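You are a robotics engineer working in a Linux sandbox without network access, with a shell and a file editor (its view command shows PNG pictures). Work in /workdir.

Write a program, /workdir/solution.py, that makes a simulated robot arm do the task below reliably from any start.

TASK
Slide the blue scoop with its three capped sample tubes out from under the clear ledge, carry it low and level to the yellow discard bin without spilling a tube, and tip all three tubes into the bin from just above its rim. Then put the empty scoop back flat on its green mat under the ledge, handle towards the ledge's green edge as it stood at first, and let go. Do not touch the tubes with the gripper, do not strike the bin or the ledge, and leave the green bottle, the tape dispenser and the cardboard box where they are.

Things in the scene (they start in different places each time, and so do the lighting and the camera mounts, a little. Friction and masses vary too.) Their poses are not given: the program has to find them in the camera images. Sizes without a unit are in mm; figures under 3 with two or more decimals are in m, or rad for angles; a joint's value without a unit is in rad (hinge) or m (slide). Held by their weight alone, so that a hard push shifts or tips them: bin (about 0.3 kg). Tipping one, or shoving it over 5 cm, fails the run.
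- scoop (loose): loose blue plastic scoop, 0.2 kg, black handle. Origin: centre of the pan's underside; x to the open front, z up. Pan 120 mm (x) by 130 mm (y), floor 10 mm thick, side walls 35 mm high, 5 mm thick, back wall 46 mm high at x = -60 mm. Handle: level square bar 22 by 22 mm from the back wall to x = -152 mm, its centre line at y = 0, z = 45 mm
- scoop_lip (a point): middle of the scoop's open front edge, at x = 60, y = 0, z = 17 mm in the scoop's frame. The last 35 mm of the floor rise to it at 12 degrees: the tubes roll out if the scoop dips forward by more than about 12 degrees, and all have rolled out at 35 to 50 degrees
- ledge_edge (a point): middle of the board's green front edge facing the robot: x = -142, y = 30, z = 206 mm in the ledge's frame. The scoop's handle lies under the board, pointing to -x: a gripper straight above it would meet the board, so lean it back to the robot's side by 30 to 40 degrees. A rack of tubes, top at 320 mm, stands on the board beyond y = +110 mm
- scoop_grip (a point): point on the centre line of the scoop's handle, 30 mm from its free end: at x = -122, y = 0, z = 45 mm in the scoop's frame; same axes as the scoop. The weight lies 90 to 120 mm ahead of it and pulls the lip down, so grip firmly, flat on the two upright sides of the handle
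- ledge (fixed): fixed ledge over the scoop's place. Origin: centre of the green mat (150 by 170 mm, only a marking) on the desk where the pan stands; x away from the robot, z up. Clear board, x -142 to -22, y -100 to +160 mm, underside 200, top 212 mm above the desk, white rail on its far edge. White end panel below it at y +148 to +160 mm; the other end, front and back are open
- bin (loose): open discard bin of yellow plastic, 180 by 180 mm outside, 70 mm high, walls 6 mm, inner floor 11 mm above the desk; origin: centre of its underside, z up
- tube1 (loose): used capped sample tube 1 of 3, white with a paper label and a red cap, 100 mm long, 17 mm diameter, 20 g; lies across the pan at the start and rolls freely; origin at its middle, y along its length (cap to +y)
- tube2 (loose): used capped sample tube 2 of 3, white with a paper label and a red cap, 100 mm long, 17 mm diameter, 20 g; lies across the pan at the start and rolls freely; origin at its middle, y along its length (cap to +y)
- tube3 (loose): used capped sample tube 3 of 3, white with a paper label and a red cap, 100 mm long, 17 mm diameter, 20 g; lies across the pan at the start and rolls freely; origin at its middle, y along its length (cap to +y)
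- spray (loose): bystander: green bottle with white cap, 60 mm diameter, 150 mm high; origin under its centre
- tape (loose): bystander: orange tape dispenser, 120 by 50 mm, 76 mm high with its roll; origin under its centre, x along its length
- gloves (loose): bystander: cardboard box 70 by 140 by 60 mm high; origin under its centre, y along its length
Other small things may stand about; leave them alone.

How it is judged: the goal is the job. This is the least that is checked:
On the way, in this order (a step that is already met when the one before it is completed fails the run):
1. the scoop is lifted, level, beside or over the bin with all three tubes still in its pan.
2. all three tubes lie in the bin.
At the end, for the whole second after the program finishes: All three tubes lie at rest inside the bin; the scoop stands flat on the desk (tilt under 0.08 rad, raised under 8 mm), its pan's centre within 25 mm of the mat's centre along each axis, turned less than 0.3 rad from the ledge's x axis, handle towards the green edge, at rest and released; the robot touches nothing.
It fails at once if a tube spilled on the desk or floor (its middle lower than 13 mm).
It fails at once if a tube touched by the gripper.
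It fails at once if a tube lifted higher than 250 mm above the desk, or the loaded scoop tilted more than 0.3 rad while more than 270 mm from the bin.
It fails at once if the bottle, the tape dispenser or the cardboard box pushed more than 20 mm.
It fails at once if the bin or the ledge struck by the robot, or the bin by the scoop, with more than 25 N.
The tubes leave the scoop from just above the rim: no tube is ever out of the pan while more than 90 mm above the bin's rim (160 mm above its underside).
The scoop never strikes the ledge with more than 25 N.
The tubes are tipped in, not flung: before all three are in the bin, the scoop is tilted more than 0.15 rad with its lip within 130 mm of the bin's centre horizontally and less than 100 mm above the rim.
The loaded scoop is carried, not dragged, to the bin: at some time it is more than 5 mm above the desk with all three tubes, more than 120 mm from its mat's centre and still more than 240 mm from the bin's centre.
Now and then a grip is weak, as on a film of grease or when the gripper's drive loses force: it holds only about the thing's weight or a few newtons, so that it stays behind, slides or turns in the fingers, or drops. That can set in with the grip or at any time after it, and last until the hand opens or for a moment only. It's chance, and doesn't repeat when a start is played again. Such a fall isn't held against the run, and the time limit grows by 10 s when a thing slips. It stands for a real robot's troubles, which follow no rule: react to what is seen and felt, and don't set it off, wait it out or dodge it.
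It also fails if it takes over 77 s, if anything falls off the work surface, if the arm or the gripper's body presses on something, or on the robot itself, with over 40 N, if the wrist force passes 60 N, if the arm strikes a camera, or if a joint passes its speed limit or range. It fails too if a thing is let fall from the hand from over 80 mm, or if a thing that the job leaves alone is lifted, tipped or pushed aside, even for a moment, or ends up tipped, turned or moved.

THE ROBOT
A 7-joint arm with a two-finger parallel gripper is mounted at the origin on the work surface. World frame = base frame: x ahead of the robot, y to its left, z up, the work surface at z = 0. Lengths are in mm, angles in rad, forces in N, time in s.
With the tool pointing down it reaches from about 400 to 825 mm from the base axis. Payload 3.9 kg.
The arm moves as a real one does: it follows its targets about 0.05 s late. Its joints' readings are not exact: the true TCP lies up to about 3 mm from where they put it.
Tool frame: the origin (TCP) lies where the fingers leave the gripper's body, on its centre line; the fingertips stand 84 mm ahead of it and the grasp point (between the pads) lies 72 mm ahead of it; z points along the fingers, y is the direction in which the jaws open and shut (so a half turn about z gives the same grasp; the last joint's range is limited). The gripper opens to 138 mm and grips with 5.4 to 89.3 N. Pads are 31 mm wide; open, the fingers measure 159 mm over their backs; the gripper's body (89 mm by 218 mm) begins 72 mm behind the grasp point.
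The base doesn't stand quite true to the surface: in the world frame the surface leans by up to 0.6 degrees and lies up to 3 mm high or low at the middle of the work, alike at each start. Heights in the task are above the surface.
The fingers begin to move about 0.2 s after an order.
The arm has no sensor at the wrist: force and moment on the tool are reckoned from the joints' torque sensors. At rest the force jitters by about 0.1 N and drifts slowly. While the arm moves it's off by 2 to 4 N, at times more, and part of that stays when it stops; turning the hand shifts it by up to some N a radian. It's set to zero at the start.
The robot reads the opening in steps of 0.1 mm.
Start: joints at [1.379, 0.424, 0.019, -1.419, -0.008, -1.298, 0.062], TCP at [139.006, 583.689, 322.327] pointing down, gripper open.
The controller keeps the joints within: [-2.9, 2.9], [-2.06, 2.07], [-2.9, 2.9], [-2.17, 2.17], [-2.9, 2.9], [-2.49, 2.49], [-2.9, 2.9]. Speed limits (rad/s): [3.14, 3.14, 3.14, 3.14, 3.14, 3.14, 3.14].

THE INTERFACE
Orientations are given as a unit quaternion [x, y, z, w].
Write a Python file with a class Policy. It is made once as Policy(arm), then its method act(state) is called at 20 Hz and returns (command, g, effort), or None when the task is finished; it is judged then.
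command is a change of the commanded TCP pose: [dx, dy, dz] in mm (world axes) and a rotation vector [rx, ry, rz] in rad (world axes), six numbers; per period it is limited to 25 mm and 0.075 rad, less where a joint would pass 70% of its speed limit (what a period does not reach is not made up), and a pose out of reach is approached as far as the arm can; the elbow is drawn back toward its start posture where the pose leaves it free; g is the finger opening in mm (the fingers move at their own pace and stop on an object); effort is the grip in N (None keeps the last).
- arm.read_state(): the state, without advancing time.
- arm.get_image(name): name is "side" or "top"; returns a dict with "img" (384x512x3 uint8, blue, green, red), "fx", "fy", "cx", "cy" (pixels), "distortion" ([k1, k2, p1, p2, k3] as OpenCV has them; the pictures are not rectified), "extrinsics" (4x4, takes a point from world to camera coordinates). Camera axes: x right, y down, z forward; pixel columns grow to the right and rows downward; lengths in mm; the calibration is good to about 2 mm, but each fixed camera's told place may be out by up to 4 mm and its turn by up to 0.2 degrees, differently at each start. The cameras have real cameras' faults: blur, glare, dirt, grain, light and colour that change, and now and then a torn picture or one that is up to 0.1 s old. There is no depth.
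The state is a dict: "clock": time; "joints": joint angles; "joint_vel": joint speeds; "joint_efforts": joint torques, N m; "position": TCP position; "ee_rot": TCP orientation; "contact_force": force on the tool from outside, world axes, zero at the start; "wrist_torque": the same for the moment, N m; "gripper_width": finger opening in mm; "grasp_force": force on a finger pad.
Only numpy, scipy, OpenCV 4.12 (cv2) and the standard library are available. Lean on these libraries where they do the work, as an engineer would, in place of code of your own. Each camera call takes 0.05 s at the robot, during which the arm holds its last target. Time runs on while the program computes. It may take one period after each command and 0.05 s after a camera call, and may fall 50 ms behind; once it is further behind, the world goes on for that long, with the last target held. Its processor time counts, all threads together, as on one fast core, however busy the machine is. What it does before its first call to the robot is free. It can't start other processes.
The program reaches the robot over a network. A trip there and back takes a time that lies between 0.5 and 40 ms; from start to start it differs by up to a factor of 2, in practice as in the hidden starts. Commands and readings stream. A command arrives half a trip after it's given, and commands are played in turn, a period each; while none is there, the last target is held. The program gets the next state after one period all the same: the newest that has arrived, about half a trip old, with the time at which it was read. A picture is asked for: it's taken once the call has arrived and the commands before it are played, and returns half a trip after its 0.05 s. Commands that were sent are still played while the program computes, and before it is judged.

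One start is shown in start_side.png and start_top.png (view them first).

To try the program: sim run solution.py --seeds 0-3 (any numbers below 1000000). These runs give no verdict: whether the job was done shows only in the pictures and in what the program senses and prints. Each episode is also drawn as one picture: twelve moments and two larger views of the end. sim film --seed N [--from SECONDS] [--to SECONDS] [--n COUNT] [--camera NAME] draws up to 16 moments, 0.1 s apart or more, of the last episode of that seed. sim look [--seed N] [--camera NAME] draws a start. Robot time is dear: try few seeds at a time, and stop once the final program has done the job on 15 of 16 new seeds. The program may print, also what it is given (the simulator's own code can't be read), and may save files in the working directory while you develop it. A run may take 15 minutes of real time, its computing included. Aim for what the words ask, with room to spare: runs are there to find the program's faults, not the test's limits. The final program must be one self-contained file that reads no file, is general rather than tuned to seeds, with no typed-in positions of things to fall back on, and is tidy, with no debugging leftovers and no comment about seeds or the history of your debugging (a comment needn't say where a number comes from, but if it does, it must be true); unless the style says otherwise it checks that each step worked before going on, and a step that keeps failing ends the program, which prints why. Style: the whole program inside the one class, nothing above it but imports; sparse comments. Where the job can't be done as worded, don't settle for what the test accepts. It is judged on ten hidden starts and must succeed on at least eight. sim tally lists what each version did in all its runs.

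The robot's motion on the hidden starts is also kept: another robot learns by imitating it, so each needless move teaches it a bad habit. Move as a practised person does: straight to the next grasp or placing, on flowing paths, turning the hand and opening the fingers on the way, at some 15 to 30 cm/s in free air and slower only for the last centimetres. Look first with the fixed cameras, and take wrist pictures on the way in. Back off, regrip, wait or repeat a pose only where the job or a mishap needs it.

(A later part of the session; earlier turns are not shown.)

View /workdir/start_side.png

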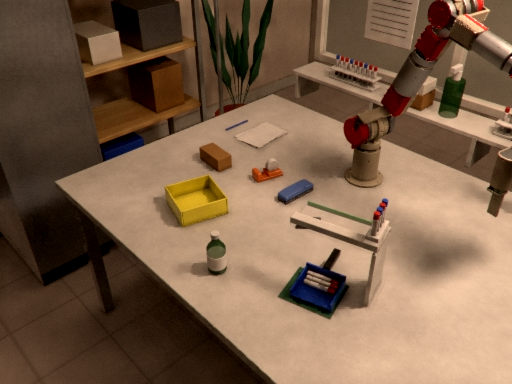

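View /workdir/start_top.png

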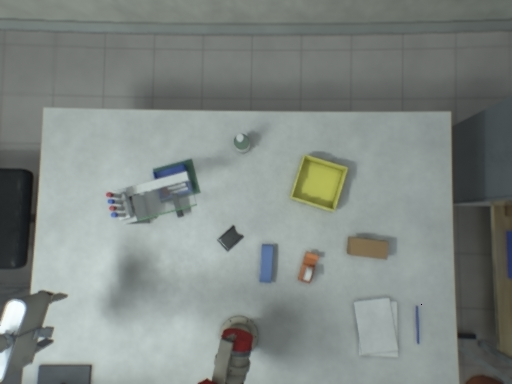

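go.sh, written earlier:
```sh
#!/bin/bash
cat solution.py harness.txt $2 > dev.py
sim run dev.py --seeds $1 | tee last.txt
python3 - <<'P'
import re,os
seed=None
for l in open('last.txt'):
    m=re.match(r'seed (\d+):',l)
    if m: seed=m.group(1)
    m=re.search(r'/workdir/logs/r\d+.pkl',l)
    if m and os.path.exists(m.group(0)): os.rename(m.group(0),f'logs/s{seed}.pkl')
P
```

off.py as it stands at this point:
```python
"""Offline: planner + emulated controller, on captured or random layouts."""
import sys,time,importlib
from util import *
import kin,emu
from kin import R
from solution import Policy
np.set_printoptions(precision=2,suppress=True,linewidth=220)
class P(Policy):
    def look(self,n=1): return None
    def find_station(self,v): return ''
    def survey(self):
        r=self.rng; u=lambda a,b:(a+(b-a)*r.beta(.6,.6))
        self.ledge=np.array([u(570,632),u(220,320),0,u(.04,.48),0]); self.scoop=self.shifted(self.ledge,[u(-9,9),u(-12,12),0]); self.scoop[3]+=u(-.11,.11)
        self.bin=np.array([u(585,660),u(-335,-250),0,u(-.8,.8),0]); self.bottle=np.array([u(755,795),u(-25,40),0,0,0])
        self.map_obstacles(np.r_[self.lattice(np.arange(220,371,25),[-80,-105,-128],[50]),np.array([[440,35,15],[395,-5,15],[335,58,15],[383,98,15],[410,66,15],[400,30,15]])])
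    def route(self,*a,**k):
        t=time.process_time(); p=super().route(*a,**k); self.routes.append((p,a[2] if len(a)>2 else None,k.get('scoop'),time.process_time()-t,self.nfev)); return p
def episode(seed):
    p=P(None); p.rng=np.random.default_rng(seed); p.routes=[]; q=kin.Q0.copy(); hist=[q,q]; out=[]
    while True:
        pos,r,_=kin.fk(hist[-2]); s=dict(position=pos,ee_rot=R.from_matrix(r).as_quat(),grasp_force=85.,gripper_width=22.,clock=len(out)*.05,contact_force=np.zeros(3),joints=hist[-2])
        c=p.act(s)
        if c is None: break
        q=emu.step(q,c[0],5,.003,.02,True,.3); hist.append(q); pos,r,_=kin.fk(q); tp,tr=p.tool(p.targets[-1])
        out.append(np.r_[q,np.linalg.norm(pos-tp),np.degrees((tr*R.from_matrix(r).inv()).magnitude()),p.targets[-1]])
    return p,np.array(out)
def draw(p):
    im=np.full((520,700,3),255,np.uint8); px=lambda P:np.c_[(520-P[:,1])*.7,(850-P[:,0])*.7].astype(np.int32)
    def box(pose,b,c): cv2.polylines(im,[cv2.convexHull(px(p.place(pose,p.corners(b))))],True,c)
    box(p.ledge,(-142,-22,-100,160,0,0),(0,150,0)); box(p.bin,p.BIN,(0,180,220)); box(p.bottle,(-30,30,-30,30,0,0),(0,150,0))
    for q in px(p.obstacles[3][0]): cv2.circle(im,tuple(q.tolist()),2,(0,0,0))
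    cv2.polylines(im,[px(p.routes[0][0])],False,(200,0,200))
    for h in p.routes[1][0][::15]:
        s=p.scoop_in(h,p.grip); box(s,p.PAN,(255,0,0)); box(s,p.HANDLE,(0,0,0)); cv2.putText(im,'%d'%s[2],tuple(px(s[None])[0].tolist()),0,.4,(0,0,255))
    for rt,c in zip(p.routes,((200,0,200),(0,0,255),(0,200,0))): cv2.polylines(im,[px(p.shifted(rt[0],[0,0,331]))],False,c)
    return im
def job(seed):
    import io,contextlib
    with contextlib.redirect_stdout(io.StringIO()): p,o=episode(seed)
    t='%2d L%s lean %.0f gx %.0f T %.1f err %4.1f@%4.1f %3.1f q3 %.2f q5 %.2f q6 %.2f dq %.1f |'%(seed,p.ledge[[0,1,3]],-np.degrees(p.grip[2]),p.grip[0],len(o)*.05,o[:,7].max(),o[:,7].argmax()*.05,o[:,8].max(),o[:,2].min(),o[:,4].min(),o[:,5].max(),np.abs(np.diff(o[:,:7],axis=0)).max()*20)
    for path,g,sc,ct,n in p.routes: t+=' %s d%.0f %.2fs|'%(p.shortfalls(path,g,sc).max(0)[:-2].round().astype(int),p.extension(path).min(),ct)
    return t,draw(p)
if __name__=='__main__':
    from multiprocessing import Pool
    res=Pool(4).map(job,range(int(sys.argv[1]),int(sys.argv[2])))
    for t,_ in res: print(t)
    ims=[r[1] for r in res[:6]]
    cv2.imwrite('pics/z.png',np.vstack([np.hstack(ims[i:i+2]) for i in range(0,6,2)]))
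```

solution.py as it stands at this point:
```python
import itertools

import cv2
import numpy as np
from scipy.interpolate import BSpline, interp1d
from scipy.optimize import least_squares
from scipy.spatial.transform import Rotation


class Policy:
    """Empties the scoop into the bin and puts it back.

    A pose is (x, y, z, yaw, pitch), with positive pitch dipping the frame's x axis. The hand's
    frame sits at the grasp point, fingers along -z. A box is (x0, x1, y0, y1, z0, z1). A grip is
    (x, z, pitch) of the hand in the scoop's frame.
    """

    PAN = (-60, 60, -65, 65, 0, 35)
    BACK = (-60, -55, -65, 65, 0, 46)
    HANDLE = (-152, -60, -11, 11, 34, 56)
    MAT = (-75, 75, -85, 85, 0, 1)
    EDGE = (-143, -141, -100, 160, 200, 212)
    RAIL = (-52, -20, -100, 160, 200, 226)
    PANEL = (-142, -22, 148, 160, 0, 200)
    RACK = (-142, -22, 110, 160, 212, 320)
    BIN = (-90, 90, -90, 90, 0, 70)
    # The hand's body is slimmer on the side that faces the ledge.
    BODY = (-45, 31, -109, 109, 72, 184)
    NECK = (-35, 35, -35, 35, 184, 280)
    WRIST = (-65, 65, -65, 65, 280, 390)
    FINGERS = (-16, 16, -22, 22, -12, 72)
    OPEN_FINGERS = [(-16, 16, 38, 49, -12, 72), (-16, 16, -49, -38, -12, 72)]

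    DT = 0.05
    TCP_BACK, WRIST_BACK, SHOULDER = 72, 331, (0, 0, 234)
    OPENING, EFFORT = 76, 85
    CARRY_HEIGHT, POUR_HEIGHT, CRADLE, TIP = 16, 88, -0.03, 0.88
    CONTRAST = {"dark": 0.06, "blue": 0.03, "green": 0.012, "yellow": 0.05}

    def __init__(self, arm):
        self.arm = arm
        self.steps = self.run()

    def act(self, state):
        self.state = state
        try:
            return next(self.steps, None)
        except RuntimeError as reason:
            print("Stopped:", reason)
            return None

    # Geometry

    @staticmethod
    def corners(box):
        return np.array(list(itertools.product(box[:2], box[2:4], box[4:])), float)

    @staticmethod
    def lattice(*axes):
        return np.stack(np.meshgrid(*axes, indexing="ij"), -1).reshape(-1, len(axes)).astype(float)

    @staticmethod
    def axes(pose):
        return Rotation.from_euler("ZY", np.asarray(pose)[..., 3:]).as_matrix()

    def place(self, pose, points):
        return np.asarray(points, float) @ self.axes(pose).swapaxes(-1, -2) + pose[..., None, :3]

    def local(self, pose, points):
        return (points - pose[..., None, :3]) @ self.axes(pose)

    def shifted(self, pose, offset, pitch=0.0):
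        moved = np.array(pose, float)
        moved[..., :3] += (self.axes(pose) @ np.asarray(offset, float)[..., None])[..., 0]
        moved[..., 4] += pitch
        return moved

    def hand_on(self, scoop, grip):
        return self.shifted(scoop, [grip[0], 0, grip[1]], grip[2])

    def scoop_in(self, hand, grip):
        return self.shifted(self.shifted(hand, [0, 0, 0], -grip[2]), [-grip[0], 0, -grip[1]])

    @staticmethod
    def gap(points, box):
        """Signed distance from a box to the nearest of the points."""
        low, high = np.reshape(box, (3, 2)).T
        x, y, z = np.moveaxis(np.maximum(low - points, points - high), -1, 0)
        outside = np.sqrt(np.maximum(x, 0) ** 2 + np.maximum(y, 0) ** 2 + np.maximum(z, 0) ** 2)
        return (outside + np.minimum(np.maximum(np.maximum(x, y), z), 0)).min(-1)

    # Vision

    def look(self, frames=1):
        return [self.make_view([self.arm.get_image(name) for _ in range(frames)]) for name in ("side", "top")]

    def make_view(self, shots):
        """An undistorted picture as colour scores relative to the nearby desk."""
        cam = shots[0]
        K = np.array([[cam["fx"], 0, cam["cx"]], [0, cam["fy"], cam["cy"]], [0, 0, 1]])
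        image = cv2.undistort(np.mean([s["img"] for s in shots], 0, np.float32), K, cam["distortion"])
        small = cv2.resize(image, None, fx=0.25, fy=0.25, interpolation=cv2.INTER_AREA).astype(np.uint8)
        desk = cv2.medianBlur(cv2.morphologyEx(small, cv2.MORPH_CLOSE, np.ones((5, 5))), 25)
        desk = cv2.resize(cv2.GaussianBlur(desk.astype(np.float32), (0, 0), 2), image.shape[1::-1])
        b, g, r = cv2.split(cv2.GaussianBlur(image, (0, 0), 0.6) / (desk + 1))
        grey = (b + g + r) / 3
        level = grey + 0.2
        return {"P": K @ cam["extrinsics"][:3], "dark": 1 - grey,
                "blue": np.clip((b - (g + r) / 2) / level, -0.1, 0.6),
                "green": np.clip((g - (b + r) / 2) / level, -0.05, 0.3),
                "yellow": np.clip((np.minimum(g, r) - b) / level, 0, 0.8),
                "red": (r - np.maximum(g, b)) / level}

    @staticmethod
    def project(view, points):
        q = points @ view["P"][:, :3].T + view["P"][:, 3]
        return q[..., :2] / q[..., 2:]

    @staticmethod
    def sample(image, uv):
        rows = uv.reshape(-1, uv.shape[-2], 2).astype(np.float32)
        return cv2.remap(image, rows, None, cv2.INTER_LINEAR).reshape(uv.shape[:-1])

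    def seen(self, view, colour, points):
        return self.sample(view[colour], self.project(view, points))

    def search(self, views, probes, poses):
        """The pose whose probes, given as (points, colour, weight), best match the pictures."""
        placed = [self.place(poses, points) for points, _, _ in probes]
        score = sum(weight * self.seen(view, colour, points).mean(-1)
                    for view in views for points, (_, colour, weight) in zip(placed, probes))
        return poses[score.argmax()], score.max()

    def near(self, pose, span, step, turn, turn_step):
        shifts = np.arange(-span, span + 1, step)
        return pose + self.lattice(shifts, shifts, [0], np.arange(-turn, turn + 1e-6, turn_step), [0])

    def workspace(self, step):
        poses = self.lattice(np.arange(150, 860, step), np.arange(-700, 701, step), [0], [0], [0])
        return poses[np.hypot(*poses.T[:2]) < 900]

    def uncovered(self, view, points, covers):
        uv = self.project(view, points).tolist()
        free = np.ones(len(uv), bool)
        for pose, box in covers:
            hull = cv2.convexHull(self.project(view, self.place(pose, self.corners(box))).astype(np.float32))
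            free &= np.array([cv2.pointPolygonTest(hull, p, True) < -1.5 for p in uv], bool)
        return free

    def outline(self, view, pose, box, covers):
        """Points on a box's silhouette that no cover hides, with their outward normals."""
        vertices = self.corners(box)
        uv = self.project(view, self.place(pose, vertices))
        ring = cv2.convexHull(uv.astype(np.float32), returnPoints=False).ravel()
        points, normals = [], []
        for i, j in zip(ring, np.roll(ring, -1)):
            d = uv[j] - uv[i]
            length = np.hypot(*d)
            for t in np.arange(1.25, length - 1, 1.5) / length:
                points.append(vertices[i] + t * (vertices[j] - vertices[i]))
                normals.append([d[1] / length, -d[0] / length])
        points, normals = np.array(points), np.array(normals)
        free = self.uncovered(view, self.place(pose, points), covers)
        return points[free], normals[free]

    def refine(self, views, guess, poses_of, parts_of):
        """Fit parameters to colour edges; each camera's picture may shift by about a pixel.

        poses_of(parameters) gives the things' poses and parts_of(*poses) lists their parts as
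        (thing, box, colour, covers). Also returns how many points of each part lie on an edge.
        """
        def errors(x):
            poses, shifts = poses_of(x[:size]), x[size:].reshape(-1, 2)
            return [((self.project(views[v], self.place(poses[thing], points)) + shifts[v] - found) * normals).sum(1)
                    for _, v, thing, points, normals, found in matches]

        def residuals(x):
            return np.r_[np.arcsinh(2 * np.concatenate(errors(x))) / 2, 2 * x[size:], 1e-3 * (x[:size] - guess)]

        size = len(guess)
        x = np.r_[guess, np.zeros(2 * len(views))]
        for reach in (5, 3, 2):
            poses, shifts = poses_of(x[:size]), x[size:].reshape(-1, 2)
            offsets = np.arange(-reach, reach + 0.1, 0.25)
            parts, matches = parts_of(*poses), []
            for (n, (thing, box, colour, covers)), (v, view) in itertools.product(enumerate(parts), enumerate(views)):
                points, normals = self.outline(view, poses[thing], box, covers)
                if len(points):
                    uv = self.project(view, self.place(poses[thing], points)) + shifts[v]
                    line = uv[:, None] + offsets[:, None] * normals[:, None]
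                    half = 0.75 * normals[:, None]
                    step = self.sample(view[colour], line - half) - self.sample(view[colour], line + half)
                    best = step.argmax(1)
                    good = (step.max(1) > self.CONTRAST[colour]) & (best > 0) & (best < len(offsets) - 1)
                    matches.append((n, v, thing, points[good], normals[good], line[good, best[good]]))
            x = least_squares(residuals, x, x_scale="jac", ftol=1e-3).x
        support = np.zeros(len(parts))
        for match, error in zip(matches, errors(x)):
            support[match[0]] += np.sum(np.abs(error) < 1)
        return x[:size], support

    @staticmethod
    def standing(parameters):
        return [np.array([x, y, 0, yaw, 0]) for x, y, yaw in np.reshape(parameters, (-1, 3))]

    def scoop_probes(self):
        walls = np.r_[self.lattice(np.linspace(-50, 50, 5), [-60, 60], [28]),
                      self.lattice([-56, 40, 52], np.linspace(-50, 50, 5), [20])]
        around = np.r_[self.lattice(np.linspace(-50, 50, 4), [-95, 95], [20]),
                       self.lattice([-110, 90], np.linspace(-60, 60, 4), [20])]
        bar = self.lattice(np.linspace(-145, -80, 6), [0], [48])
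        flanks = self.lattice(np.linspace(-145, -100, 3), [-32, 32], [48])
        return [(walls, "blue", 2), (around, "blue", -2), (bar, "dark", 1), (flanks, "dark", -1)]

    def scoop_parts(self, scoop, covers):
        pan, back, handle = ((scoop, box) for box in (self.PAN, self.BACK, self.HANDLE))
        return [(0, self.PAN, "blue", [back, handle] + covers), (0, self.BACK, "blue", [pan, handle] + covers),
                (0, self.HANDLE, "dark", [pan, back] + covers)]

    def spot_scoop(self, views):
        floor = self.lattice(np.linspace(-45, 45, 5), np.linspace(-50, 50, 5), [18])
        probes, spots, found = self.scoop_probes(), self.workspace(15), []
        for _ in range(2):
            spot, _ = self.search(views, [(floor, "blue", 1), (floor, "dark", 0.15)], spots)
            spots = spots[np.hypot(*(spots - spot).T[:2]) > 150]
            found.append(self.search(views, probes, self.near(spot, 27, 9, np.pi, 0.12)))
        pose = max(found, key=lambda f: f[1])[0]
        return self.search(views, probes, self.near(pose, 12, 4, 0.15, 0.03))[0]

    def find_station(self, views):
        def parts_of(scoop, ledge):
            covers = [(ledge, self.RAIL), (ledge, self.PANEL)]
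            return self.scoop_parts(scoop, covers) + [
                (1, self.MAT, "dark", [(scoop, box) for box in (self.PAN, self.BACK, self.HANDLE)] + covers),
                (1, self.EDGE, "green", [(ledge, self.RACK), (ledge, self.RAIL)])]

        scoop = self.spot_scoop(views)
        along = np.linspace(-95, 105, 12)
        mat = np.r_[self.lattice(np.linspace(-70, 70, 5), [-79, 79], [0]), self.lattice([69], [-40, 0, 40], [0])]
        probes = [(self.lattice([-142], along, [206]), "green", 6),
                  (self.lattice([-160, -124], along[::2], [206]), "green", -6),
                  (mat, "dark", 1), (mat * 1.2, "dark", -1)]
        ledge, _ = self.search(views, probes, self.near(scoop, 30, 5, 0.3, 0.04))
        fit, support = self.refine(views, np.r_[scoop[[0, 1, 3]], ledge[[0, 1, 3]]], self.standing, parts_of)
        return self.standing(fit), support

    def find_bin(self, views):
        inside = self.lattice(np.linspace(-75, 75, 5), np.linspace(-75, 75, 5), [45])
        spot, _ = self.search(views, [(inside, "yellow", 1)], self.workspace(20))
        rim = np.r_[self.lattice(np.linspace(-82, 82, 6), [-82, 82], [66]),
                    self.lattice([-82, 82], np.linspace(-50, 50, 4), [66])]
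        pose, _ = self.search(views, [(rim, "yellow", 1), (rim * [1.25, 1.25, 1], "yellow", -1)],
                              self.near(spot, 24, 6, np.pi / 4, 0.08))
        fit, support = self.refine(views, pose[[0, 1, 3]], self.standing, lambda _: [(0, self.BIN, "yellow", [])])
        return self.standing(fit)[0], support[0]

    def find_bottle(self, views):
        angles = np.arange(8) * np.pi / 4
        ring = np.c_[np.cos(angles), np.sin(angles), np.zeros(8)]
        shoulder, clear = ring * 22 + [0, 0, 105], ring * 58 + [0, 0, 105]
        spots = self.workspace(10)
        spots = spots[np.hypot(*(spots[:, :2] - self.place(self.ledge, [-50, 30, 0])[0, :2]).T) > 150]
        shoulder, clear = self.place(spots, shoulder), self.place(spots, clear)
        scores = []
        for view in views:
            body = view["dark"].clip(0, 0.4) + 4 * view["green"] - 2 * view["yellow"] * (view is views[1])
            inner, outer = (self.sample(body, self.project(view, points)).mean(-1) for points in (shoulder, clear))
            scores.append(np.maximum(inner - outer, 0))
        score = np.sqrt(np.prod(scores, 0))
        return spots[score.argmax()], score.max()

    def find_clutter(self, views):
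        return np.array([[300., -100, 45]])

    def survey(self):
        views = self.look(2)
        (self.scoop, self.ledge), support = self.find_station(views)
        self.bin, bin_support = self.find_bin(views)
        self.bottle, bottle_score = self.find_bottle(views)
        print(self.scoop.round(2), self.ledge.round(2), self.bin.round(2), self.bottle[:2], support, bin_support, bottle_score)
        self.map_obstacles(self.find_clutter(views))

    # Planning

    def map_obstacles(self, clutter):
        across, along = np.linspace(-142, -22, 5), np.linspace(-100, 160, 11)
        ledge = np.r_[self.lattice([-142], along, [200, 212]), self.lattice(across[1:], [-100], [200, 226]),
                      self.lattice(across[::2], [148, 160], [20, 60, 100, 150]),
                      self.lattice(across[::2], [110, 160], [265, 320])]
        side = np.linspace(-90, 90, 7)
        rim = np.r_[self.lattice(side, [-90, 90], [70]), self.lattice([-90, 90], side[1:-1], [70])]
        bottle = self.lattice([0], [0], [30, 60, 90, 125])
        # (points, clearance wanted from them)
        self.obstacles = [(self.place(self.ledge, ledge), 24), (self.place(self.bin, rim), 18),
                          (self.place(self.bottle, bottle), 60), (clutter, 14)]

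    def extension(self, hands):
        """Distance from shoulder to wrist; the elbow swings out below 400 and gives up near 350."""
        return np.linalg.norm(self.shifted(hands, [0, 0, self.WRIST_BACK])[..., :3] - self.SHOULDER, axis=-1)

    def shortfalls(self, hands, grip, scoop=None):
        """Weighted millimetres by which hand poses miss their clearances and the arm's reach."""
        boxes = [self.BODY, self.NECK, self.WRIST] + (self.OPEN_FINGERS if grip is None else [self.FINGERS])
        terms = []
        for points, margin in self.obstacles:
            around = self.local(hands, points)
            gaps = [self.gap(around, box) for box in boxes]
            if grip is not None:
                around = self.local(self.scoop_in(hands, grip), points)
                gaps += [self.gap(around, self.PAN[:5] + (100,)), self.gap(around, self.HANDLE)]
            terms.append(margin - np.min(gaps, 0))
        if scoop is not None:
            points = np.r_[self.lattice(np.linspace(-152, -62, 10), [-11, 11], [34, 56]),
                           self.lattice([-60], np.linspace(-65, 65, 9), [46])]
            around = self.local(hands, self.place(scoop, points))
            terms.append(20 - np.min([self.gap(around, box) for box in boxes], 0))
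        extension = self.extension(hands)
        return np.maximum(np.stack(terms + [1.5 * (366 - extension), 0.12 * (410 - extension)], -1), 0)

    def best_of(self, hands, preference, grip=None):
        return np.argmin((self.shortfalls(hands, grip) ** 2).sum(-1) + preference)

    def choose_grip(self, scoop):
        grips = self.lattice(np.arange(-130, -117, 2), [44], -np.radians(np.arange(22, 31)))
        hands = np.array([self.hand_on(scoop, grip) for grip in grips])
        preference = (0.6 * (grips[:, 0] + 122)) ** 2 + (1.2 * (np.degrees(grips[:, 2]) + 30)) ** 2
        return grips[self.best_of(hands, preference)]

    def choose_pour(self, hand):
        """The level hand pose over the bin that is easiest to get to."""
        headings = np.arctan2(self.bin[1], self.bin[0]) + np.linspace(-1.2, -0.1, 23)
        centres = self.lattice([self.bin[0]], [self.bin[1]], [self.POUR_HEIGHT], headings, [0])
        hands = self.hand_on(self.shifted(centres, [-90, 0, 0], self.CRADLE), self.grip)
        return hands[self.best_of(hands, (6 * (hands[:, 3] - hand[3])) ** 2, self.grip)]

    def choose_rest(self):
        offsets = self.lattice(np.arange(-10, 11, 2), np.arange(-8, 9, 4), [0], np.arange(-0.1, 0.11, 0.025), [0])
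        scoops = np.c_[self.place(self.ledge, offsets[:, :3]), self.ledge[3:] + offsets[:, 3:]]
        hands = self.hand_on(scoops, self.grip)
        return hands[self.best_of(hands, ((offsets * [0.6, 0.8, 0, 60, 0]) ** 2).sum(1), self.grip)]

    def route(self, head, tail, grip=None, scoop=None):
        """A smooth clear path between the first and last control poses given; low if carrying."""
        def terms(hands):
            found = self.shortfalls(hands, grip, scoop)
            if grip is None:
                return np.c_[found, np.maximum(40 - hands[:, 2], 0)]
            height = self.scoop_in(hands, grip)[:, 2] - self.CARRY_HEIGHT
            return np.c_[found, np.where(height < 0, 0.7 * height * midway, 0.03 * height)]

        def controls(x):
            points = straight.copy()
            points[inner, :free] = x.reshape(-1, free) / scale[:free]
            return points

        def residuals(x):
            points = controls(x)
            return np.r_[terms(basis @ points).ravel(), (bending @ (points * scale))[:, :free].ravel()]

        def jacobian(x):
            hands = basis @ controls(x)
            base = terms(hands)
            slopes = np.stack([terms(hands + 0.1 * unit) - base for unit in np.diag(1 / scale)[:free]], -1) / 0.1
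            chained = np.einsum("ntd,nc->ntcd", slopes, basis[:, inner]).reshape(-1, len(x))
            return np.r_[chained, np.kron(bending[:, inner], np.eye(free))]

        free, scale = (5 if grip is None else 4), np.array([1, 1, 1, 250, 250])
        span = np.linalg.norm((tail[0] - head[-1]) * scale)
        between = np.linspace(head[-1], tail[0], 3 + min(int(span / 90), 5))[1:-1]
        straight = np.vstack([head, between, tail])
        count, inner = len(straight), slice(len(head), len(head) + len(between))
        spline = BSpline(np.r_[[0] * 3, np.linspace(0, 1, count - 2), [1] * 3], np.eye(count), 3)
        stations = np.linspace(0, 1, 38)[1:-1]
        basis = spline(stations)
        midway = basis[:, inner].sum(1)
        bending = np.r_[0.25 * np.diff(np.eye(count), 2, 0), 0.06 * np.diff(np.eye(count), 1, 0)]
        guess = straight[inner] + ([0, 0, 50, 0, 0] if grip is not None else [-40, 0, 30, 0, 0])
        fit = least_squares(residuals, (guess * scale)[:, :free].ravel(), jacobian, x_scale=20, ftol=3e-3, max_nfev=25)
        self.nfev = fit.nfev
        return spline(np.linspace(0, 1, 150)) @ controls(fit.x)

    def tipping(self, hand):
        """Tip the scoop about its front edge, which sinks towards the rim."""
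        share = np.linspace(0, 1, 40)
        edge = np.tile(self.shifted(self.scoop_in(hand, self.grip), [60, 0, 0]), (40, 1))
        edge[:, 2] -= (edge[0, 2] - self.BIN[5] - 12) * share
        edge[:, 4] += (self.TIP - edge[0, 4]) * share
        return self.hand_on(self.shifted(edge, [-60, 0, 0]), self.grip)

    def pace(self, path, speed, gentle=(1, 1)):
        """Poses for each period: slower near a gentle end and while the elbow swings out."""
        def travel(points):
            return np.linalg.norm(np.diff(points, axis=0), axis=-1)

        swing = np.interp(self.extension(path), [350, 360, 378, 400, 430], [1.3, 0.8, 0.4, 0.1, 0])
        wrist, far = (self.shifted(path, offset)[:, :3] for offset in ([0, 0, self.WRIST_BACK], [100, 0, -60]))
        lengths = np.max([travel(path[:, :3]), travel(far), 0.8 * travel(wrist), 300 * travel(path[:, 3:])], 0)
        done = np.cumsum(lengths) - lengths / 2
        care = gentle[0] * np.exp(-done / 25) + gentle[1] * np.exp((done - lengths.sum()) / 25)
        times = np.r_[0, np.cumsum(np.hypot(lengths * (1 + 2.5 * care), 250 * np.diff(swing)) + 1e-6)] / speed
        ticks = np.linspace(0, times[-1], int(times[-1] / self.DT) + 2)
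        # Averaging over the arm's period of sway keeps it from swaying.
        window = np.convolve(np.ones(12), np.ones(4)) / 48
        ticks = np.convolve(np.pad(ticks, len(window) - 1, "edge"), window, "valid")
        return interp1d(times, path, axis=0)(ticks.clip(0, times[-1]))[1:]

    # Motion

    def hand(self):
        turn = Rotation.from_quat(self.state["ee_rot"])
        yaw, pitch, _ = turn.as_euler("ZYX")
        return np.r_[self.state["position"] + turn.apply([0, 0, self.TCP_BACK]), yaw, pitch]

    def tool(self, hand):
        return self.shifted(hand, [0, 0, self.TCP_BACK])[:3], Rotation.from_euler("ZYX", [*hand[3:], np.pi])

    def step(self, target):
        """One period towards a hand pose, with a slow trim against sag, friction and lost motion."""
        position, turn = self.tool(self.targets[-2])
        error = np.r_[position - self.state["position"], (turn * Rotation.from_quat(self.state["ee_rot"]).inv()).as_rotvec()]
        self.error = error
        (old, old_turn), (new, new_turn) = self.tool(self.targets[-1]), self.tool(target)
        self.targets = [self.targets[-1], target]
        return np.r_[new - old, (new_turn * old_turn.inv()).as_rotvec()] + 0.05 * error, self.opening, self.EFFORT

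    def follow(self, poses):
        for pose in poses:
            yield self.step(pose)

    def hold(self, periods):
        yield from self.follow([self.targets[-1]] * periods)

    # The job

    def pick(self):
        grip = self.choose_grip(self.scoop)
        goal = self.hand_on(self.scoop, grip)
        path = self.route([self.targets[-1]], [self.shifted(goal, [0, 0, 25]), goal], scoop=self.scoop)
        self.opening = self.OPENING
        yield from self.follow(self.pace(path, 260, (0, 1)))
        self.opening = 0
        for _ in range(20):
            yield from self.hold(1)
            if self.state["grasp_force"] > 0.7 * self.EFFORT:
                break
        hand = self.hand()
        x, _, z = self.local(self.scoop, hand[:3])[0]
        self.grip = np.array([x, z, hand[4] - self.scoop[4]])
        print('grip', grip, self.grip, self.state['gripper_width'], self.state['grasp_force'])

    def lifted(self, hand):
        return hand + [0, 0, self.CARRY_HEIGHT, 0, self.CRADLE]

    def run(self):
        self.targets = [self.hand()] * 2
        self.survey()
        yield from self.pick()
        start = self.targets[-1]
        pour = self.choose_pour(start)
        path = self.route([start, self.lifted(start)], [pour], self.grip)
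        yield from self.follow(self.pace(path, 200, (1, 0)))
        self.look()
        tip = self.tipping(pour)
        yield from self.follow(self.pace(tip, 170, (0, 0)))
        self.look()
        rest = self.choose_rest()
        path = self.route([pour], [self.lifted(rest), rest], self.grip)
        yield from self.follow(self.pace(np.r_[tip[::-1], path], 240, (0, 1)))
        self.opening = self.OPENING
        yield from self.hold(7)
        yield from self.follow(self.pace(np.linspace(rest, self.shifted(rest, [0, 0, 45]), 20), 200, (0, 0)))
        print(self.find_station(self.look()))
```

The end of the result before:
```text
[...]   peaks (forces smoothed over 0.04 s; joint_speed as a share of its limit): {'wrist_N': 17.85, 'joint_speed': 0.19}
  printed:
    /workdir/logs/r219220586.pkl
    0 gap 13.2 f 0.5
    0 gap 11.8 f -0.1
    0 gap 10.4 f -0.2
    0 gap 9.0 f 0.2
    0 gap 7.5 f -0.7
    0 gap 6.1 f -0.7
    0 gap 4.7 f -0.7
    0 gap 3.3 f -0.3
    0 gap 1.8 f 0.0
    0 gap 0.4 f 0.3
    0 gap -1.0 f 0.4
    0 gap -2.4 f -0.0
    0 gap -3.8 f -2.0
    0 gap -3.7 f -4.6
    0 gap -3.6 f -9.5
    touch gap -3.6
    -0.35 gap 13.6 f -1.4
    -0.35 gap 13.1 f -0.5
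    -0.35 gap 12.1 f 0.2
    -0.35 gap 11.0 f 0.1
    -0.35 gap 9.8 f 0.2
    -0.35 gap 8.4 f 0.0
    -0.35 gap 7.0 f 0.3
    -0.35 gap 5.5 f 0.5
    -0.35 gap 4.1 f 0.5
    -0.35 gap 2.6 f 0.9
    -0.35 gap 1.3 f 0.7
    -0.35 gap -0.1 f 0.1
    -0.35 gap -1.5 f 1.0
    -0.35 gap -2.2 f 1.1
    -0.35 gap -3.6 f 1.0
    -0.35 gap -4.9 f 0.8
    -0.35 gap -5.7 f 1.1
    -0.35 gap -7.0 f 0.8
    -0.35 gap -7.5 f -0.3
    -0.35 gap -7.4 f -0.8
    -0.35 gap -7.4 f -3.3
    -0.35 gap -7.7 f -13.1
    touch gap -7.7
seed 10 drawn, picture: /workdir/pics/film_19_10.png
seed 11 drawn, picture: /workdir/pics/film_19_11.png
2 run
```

```bash
cd /workdir; python3 - <<'E'
s=open('solution.py').read()
def rep(a,b):
    global s
    assert a in s,a
    s=s.replace(a,b)
rep("BODY = (-45, 31, -109, 109, 72, 184)","BODY = (-45, 28, -107, 107, 72, 184)")
rep("16, 88, -0.03, 0.88","15, 88, 0.0, 0.88")
a=s.index("        across, along = np.linspace(-142"); b=s.index("        bottle = self.lattice")
s=s[:a]+'''        across, along = np.linspace(-142, -22, 7), np.linspace(-100, 160, 21)
        ledge = np.r_[self.lattice([-142], along, [200]), self.lattice([-142], along[::4], [212]),
                      self.lattice(across[1:], [-100], [200, 226]),
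                      self.lattice(across[::3], [148], [20, 70, 130]),
                      self.lattice(across[::6], [110, 160], [265, 320])]
        side = np.linspace(-98, 98, 9)
        rim = np.r_[self.lattice(side, [-98, 98], [70]), self.lattice([-98, 98], side[1:-1], [70])]
'''+s[b:]
rep("ledge), 24)","ledge), 20)")
rep("[1.5 * (366 - extension), 0.12 * (410 - extension)]","[1.5 * (364 - extension), 0.06 * (400 - extension)]")
a=s.index("    def choose_grip"); b=s.index("    def choose_pour")
s=s[:a]+'''    def choose_grip(self, scoop):
        """More lean clears the board above the handle; less fits between its corner and the arm's base."""
        grips = self.lattice(np.arange(-130, -119, 2), [44], -np.radians(np.arange(22, 31)))
        hands = np.array([self.hand_on(scoop, grip) for grip in grips])
        corner = self.place(self.ledge, [-142, -100, 0])[0]
        bearing, height = np.arctan2(corner[1], corner[0]), 44 + self.CARRY_HEIGHT
        rise = height + self.WRIST_BACK * np.cos(grips[:, 2]) - self.SHOULDER[2]
        radius = np.sqrt(362 ** 2 - rise ** 2) - self.WRIST_BACK * np.sin(grips[:, 2])
        passing = np.c_[np.outer(radius, [np.cos(bearing), np.sin(bearing)]), np.tile([height, bearing], (len(grips), 1)), grips[:, 2]]
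        preference = (0.5 * (grips[:, 0] + 122)) ** 2 + (1.0 * (np.degrees(grips[:, 2]) + self.LEAN)) ** 2
        return grips[self.best_of(hands, preference + self.shortfalls(passing, None)[:, 0] ** 2)]
    LEAN=27
'''+s[b:]
rep("0.03 * height","0.06 * height")
rep("[0, 0, 50, 0, 0] if grip is not None","[0, 0, 0, 0, 0] if grip is not None")
rep("ftol=3e-3, max_nfev=25","ftol=1e-3, max_nfev=40")
open('solution.py','w').write(s)
s=open('off.py').read()
rep("    return t,draw(p)","    z=p.scoop_in(p.routes[1][0],p.grip); t+=' zmax %.0f z@100 %.0f'%(z[:,2].max(),z[np.abs(z[:,1]-80).argmin(),2])\n    return t,draw(p)")
rep("d%.0f %.2fs|'%(p.shortfalls(path,g,sc).max(0)[:-2].round().astype(int),p.extension(path).min(),ct)","d%.0f %.2fs %d|'%(p.shortfalls(path,g,sc).max(0)[:-2].round().astype(int),p.extension(path).min(),ct,n)")
rep("res[:6]","res[7:13]")
open('off.py','w').write(s)
E
OMP_NUM_THREADS=1 python3 off.py 0 32
```

View /workdir/pics/z.png

```text
 0 L[620.05 301.95   0.48] lean 28 gx -124 T 17.4 err  0.6@12.5 0.5 q3 -1.14 q5 -0.17 q6 -0.05 dq 2.2 | [1 0 0 0 2] d425 0.08s 8| [4 5 0 0] d367 0.07s 6| [0 5 0 0] d367 0.12s 12| zmax 88 z@100 47
 1 L[572.57 257.53   0.38] lean 28 gx -128 T 17.4 err  0.2@12.5 0.1 q3 -0.92 q5 -0.06 q6 -0.13 dq 2.2 | [2 0 0 0 2] d369 0.09s 9| [5 4 0 0] d364 0.10s 8| [0 4 0 0] d364 0.13s 11| zmax 88 z@100 37
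 2 L[597.61 317.43   0.43] lean 27 gx -122 T 17.6 err  0.5@12.5 0.3 q3 -1.08 q5 -0.04 q6 -0.06 dq 2.2 | [0 0 0 0 1] d413 0.08s 7| [0 4 0 0] d364 0.11s 11| [1 4 0 0] d364 0.15s 13| zmax 88 z@100 50
 3 L[579.62 227.28   0.42] lean 26 gx -128 T 16.8 err  0.8@12.2 0.5 q3 -1.15 q5 -0.12 q6 -0.22 dq 2.2 | [2 0 0 0 2] d372 0.07s 6| [5 4 0 0] d364 0.11s 10| [1 4 0 0] d365 0.12s 10| zmax 90 z@100 51
 4 L[631.04 288.93   0.45] lean 27 gx -122 T 16.8 err  0.3@12.2 0.1 q3 -0.90 q5 -0.06 q6 -0.09 dq 2.2 | [0 0 0 0 2] d426 0.10s 9| [1 5 0 0] d376 0.10s 10| [0 5 0 0] d376 0.12s 13| zmax 88 z@100 44
 5 L[615.11 223.67   0.47] lean 29 gx -126 T 16.7 err  0.5@12.2 0.2 q3 -0.96 q5 -0.06 q6 -0.18 dq 2.2 | [1 0 0 0 2] d390 0.13s 12| [3 4 0 0] d369 0.08s 8| [0 4 0 0] d369 0.15s 15| zmax 90 z@100 53
 6 L[612.1  269.39   0.38] lean 30 gx -126 T 17.1 err  0.5@12.3 0.5 q3 -1.24 q5 -0.23 q6 0.00 dq 2.2 | [1 0 0 0 1] d395 0.07s 6| [5 4 0 0] d364 0.11s 10| [1 5 0 0] d364 0.12s 10| zmax 89 z@100 52
 7 L[625.   234.43   0.04] lean 28 gx -122 T 17.2 err  0.9@12.5 0.4 q3 -1.02 q5 -0.09 q6 -0.11 dq 2.2 | [0 0 0 0 1] d430 0.06s 6| [3 4 0 0] d364 0.20s 18| [3 4 0 0] d364 0.15s 14| zmax 90 z@100 50
 8 L[581.22 276.67   0.07] lean 27 gx -122 T 18.1 err  0.6@12.7 0.3 q3 -1.06 q5 -0.12 q6 -0.10 dq 2.2 | [0 0 0 0 1] d405 0.06s 5| [3 4 0 0] d363 0.17s 17| [2 3 0 0] d363 0.19s 18| zmax 89 z@100 48
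 9 L[623.58 220.93   0.47] lean 27 gx -122 T 16.8 err  1.0@12.2 0.6 q3 -1.10 q5 -0.14 q6 -0.13 dq 2.2 | [1 0 0 0 2] d394 0.07s 6| [0 4 0 0] d368 0.15s 16| [1 4 0 0] d368 0.13s 13| zmax 89 z@100 47
10 L[628.63 310.14   0.4 ] lean 27 gx -122 T 16.4 err  0.6@12.0 0.3 q3 -0.74 q5 -0.08 q6 -0.09 dq 2.2 | [0 0 0 0 1] d432 0.07s 7| [1 5 0 0] d388 0.11s 11| [0 5 0 0] d389 0.10s 10| zmax 88 z@100 45
11 L[575.85 319.38   0.06] lean 27 gx -122 T 17.7 err  0.6@12.6 0.5 q3 -1.41 q5 -0.16 q6 -0.12 dq 2.2 | [0 0 0 0 1] d423 0.05s 4| [3 4 0 0] d363 0.15s 14| [5 0 0 0] d364 0.40s 33| zmax 88 z@100 45
12 L[602.41 286.71   0.46] lean 27 gx -122 T 16.4 err  0.5@12.0 0.2 q3 -0.71 q5 -0.09 q6 -0.08 dq 2.2 | [0 0 0 0 2] d397 0.09s 9| [0 4 0 0] d388 0.06s 5| [1 4 0 0] d387 0.10s 9| zmax 88 z@100 41
13 L[623.84 221.51   0.48] lean 27 gx -122 T 16.0 err  0.0@ 0.0 0.0 q3 -0.73 q5 -0.08 q6 -0.13 dq 1.4 | [1 0 0 0 2] d403 0.08s 7| [0 3 0 0] d383 0.10s 11| [0 3 0 0] d383 0.11s 11| zmax 89 z@100 39
14 L[619.63 276.49   0.22] lean 29 gx -126 T 17.2 err  0.9@12.4 0.6 q3 -1.10 q5 -0.11 q6 -0.06 dq 2.2 | [1 0 0 0 1] d423 0.08s 7| [4 4 0 0] d363 0.12s 13| [1 5 0 0] d363 0.18s 18| zmax 90 z@100 59
15 L[629.99 310.65   0.38] lean 27 gx -122 T 17.7 err  0.7@12.6 0.3 q3 -1.01 q5 -0.06 q6 -0.09 dq 2.2 | [0 0 0 0 1] d434 0.08s 7| [0 4 0 0] d370 0.15s 15| [1 4 0 0] d370 0.15s 15| zmax 88 z@100 47
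16 L[607.97 230.15   0.48] lean 27 gx -122 T 15.7 err  0.5@11.6 0.3 q3 -0.75 q5 -0.08 q6 -0.15 dq 2.2 | [2 0 0 0 2] d383 0.10s 10| [1 4 0 0] d384 0.10s 11| [1 4 0 0] d390 0.10s 9| zmax 88 z@100 44
17 L[628.32 286.66   0.16] lean 27 gx -122 T 16.4 err  0.0@ 0.0 0.0 q3 -0.84 q5 -0.08 q6 -0.15 dq 1.6 | [2 0 0 0 1] d453 0.07s 10| [3 4 0 0] d380 0.21s 22| [1 4 0 0] d381 0.21s 22| zmax 89 z@100 46
18 L[586.96 308.46   0.28] lean 29 gx -126 T 17.4 err  0.7@12.4 0.4 q3 -0.89 q5 -0.08 q6 -0.03 dq 2.2 | [1 0 0 0 1] d390 0.08s 7| [4 5 0 0] d366 0.12s 11| [2 5 0 0] d364 0.14s 13| zmax 89 z@100 43
19 L[627.42 239.82   0.19] lean 27 gx -122 T 16.9 err  0.6@12.2 0.4 q3 -1.14 q5 -0.12 q6 -0.06 dq 2.2 | [0 0 0 0 2] d411 0.07s 7| [1 4 0 0] d366 0.12s 12| [1 4 0 0] d366 0.21s 22| zmax 90 z@100 55
20 L[588.81 228.1    0.46] lean 26 gx -122 T 16.2 err  0.0@ 0.0 0.0 q3 -0.75 q5 -0.06 q6 -0.21 dq 1.5 | [1 0 0 0 2] d375 0.18s 17| [0 3 0 0] d376 0.11s 10| [2 3 0 0] d377 0.11s 10| zmax 89 z@100 41
21 L[630.11 310.12   0.09] lean 28 gx -124 T 17.2 err  0.9@12.3 0.6 q3 -1.16 q5 -0.19 q6 -0.10 dq 2.2 | [0 0 0 0 1] d443 0.06s 6| [3 3 0 0] d367 0.18s 21| [1 4 0 0] d367 0.13s 14| zmax 89 z@100 52
22 L[615.5  223.45   0.05] lean 30 gx -124 T 17.1 err  0.4@12.4 0.2 q3 -0.89 q5 -0.15 q6 -0.06 dq 2.2 | [2 0 0 0 1] d416 0.08s 7| [5 5 0 0] d363 0.13s 14| [3 5 0 0] d363 0.15s 13| zmax 89 z@100 50
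23 L[604.18 266.78   0.33] lean 27 gx -122 T 16.6 err  0.4@12.1 0.2 q3 -0.79 q5 -0.08 q6 -0.07 dq 2.2 | [0 0 0 0 1] d401 0.08s 7| [2 5 0 0] d381 0.24s 25| [1 5 0 0] d380 0.23s 22| zmax 89 z@100 42
24 L[595.77 275.26   0.26] lean 30 gx -126 T 17.4 err  0.6@12.5 0.6 q3 -1.33 q5 -0.24 q6 -0.02 dq 2.2 | [0 0 0 0 2] d382 0.07s 6| [4 4 0 0] d364 0.10s 11| [2 3 0 0] d363 0.24s 23| zmax 89 z@100 44
25 L[632.   249.24   0.04] lean 27 gx -122 T 17.2 err  0.5@12.4 0.3 q3 -1.15 q5 -0.08 q6 -0.18 dq 2.2 | [0 0 0 0 1] d445 0.08s 8| [3 4 0 0] d364 0.10s 9| [2 4 0 0] d364 0.20s 21| zmax 89 z@100 47
26 L[618.02 221.93   0.44] lean 28 gx -122 T 16.8 err  0.6@12.2 0.6 q3 -1.20 q5 -0.19 q6 -0.09 dq 2.2 | [1 0 0 0 2] d394 0.09s 8| [4 4 0 0] d366 0.17s 16| [1 4 0 0] d366 0.12s 11| zmax 90 z@100 52
27 L[619.05 236.29   0.04] lean 28 gx -124 T 17.0 err  0.2@12.4 0.0 q3 -0.85 q5 -0.08 q6 -0.06 dq 2.2 | [2 0 0 0 1] d406 0.07s 7| [4 5 0 0] d364 0.12s 11| [2 4 0 0] d364 0.17s 16| zmax 90 z@100 35
28 L[631.69 224.17   0.12] lean 30 gx -124 T 17.5 err  0.6@12.6 0.3 q3 -1.07 q5 -0.16 q6 -0.00 dq 2.2 | [1 0 0 0 2] d393 0.08s 7| [4 4 0 0] d364 0.16s 16| [2 4 0 0] d364 0.22s 20| zmax 90 z@100 34
29 L[571.28 295.39   0.46] lean 27 gx -124 T 16.6 err  0.0@ 0.0 0.0 q3 -0.77 q5 -0.07 q6 -0.13 dq 1.5 | [1 0 0 0 2] d382 0.13s 12| [3 4 0 0] d378 0.10s 11| [0 3 0 0] d378 0.11s 10| zmax 88 z@100 41
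30 L[586.7  224.31   0.42] lean 26 gx -122 T 16.8 err  0.9@12.2 0.5 q3 -0.87 q5 -0.06 q6 -0.22 dq 2.2 | [1 0 0 0 2] d373 0.12s 12| [3 4 0 0] d373 0.16s 16| [2 4 0 0] d377 0.09s 8| zmax 90 z@100 36
31 L[631.19 284.31   0.48] lean 27 gx -122 T 16.6 err  0.3@12.1 0.1 q3 -0.73 q5 -0.08 q6 -0.09 dq 2.2 | [0 0 0 0 2] d423 0.09s 8| [0 3 0 0] d388 0.06s 5| [0 4 0 0] d388 0.06s 5| zmax 88 z@100 41
```

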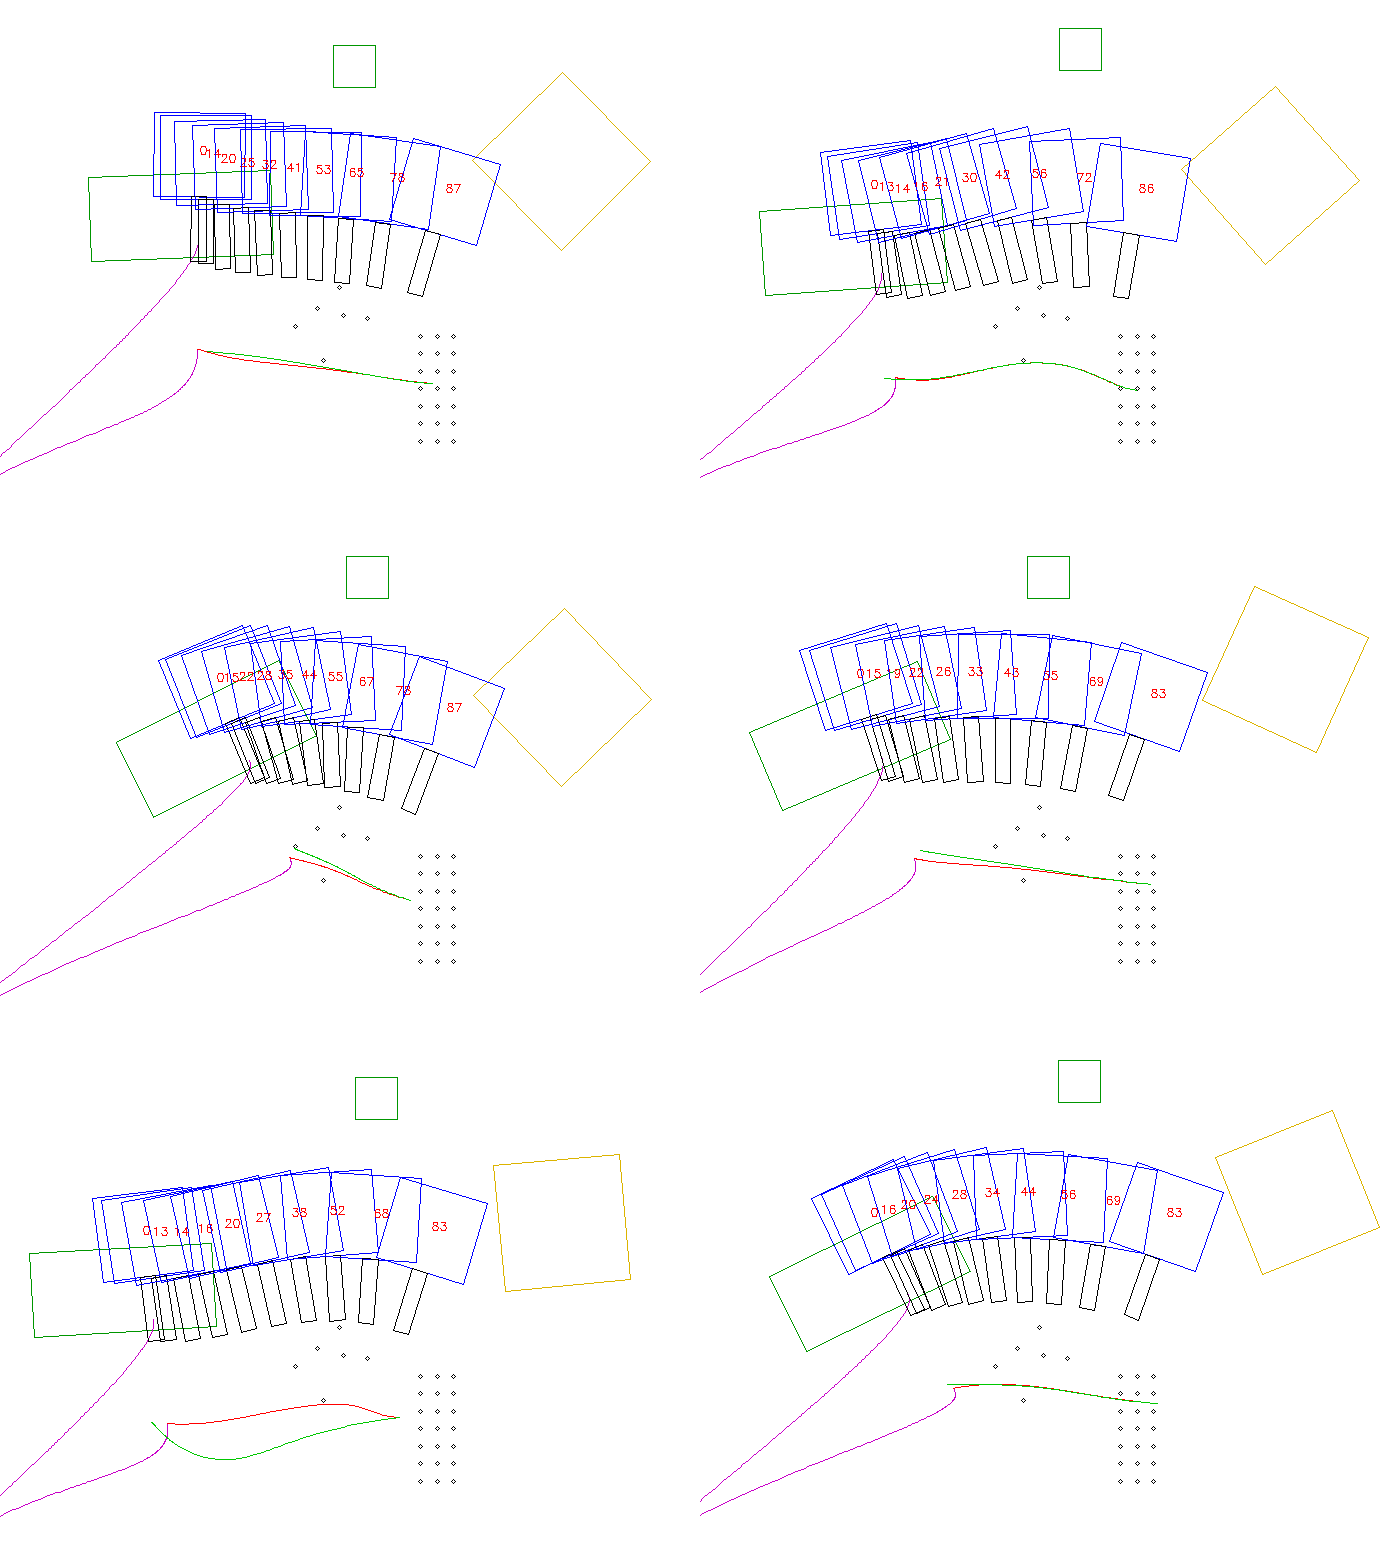

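```bash
cd /workdir; python3 - <<'E'
s=open('solution.py').read()
def rep(a,b):
    global s
    assert a in s,a
    s=s.replace(a,b)
rep("15, 88, 0.0, 0.88","15, 90, 0.0, 0.88")
rep("0.06 * height","0.12 * height")
rep("[1.5 * (364 - extension), 0.06 * (400 - extension)]","[1.5 * (364 - extension), 0.08 * (400 - extension)]")
rep("(6 * (hands[:, 3] - hand[3])) ** 2","(3 * (hands[:, 3] - hand[3])) ** 2")
rep('''    def hold(self''','''    def watch(self, poses):
        i = 0
        while i < len(poses):
            look = i % 12 == 11 and i + 1 < len(poses)
            i += look
            yield self.step(poses[i])
            if look:
                self.arm.get_image("side")
            i += 1

    @staticmethod
    def chain(first, second, overlap=9):
        poses = np.r_[first, np.tile(first[-1], (len(second) - overlap, 1))]
        poses[-len(second):] += second - first[-1]
        return poses

    def hold(self''')
a=s.index("        yield from self.follow(self.pace(path, 200, (1, 0)))"); b=s.index("        self.opening = self.OPENING\n        yield from self.hold(7)")
s=s[:a]+'''        tip = self.tipping(pour)
        yield from self.watch(self.chain(self.pace(path, 210, (1, 0)), self.pace(tip, 170, (0, 0))))
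        rest = self.choose_rest()
        path = self.route([pour], [self.lifted(rest), rest], self.grip)
        yield from self.watch(self.chain(self.pace(tip[::-1], 240, (0, 0)), self.pace(path, 240, (0, 1))))
'''+s[b:]
rep("        print(self.find_station(self.look()))","        (scoop, ledge), sup = self.find_station(self.look())\n        print(self.local(ledge, scoop[:3]).round(1), (scoop - ledge)[3].round(2), sup)")
rep("        self.targets = [self.hand()] * 2\n","        np.set_printoptions(precision=2, suppress=True, linewidth=200)\n        self.targets = [self.hand()] * 2\n")
open('solution.py','w').write(s)
E
./go.sh 1-8
```

```text
seed 1: ran (19.64 s, 0.42 s of it while the program computed)
  peaks (forces smoothed over 0.04 s; joint_speed as a share of its limit): {'wrist_N': 14.62, 'joint_speed': 0.75}
  printed:
    /workdir/logs/r219486831.pkl
    [596.48 311.37   0.     0.45   0.  ] [598.87 316.15   0.     0.47   0.  ] [ 612.34 -323.64    0.     -0.12    0.  ] [770.   0.] [ 69.   5.  49. 175. 131.] 164.0 0.5745009
    grip [-122.     44.     -0.47] [-122.12   40.94   -0.47] 21.755999999999997 83.97905505989911
    [[-0.1  2.8  0. ]] -0.0 [102.   0.  42. 128. 127.]
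seed 2: ran (19.93 s, 0.41 s of it while the program computed)
  peaks (forces smoothed over 0.04 s; joint_speed as a share of its limit): {'wrist_N': 15.8, 'joint_speed': 0.73}
  printed:
    /workdir/logs/r219486833.pkl
    [594.09 245.2    0.    -0.02   0.  ] [592.93 238.06   0.     0.1    0.  ] [ 639.53 -306.46    0.     -0.45    0.  ] [780.  30.] [ 85.  15.  47. 145.  68.] 172.0 0.3805525
    grip [-126.     44.     -0.49] [-124.46   41.41   -0.49] 21.608999999999998 84.87159848213196
    [[2.5 0.2 0. ]] -0.01 [ 88.  11.  35. 153.  70.]
seed 3: ran (18.65 s, 0.47 s of it while the program computed)
  peaks (forces smoothed over 0.04 s; joint_speed as a share of its limit): {'wrist_N': 15.69, 'joint_speed': 0.73}
  printed:
    /workdir/logs/r219486832.pkl
    [565.47 221.94   0.     0.23   0.  ] [573.14 226.81   0.     0.31   0.  ] [ 627.02 -274.5     0.     -0.69    0.  ] [790. -20.] [ 77.  16.  44. 141. 105.] 202.0 0.39233387
    grip [-124.     44.     -0.42] [-124.88   40.64   -0.42] 21.608999999999998 84.98331427574158
    [[ 3.3 -0.9  0. ]] -0.01 [ 76.  15.  37. 120.  70.]
seed 4: ran (19.1 s, 0.44 s of it while the program computed)
  peaks (forces smoothed over 0.04 s; joint_speed as a share of its limit): {'wrist_N': 14.3, 'joint_speed': 0.74}
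  printed:
    /workdir/logs/r219486831.pkl
    [627.87 255.11   0.    -0.01   0.  ] [627.85 261.14   0.     0.09   0.  ] [ 656.23 -327.27    0.     -0.13    0.  ] [790.  10.] [ 58.  16.  52. 141.  90.] 191.0 0.36994758
    grip [-124.     44.     -0.49] [-123.     41.84   -0.49] 21.608999999999998 84.80373859405518
    [[-1.6 -3.7  0. ]] -0.02 [ 93.   0.  45. 111.  60.]
seed 5: ran (19.27 s, 0.47 s of it while the program computed)
  peaks (forces smoothed over 0.04 s; joint_speed as a share of its limit): {'wrist_N': 16.6, 'joint_speed': 0.74}
  printed:
    /workdir/logs/r219509365.pkl
    [610.62 292.35   0.     0.07   0.  ] [617.68 296.19   0.     0.18   0.  ] [ 620.14 -275.54    0.     -0.27    0.  ] [760.  20.] [ 91.   0.  47. 140. 111.] 183.0 0.31827986
    grip [-122.     44.     -0.47] [-120.85   41.07   -0.47] 21.608999999999998 84.97441291809082
    [[2.9 2.1 0. ]] 0.0 [112.   0.  33. 125. 111.]
seed 6: ran (18.97 s, 0.47 s of it while the program computed)
  peaks (forces smoothed over 0.04 s; joint_speed as a share of its limit): {'wrist_N': 16.68, 'joint_speed': 0.68}
  printed:
    /workdir/logs/r219509582.pkl
    [605.75 246.97   0.     0.18   0.  ] [602.53 242.81   0.     0.21   0.  ] [ 599.3  -250.41    0.     -0.21    0.  ] [760. -30.] [101.   0.  48. 137.  82.] 182.0 0.39427027
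    grip [-124.     44.     -0.47] [-123.75   41.25   -0.47] 21.608999999999998 84.96009349822998
    [[ 3.5 -4.1  0. ]] -0.02 [ 84.   0.  40. 132.  67.]
seed 7: ran (19.15 s, 0.35 s of it while the program computed)
  peaks (forces smoothed over 0.04 s; joint_speed as a share of its limit): {'wrist_N': 14.8, 'joint_speed': 0.76}
  printed:
    /workdir/logs/r219511006.pkl
    [599.81 313.87   0.     0.23   0.  ] [605.55 305.23   0.     0.15   0.  ] [ 637.92 -282.99    0.     -0.53    0.  ] [760.   0.] [ 83.  12.  45. 161. 108.] 201.0 0.43398127
    grip [-122.     44.     -0.47] [-120.97   41.79   -0.47] 21.608999999999998 84.66713905334473
    [[1.3 1.3 0. ]] 0.01 [ 95.   3.  34. 137.  76.]
seed 8: ran (19.17 s, 0.42 s of it while the program computed)
  peaks (forces smoothed over 0.04 s; joint_speed as a share of its limit): {'wrist_N': 14.61, 'joint_speed': 0.76}
  printed:
    /workdir/logs/r219512275.pkl
    [592.32 313.3    0.     0.37   0.  ] [588.78 315.51   0.     0.4    0.  ] [ 629.39 -281.49    0.      0.03    0.  ] [760. -20.] [100.   1.  47. 144. 126.] 185.0 0.5120926
    grip [-122.     44.     -0.47] [-122.23   41.79   -0.47] 21.608999999999998 84.91635918617249
    [[ 1.5 -1.8  0. ]] 0.01 [101.   0.  45. 145.  97.]
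seed 1 drawn, picture: /workdir/pics/film_27_1.png
seed 2 drawn, picture: /workdir/pics/film_27_2.png
seed 3 drawn, picture: /workdir/pics/film_27_3.png
seed 4 drawn, picture: /workdir/pics/film_27_4.png
seed 5 drawn, picture: /workdir/pics/film_27_5.png
seed 6 drawn, picture: /workdir/pics/film_27_6.png
seed 7 drawn, picture: /workdir/pics/film_27_7.png
seed 8 drawn, picture: /workdir/pics/film_27_8.png
8 run
```

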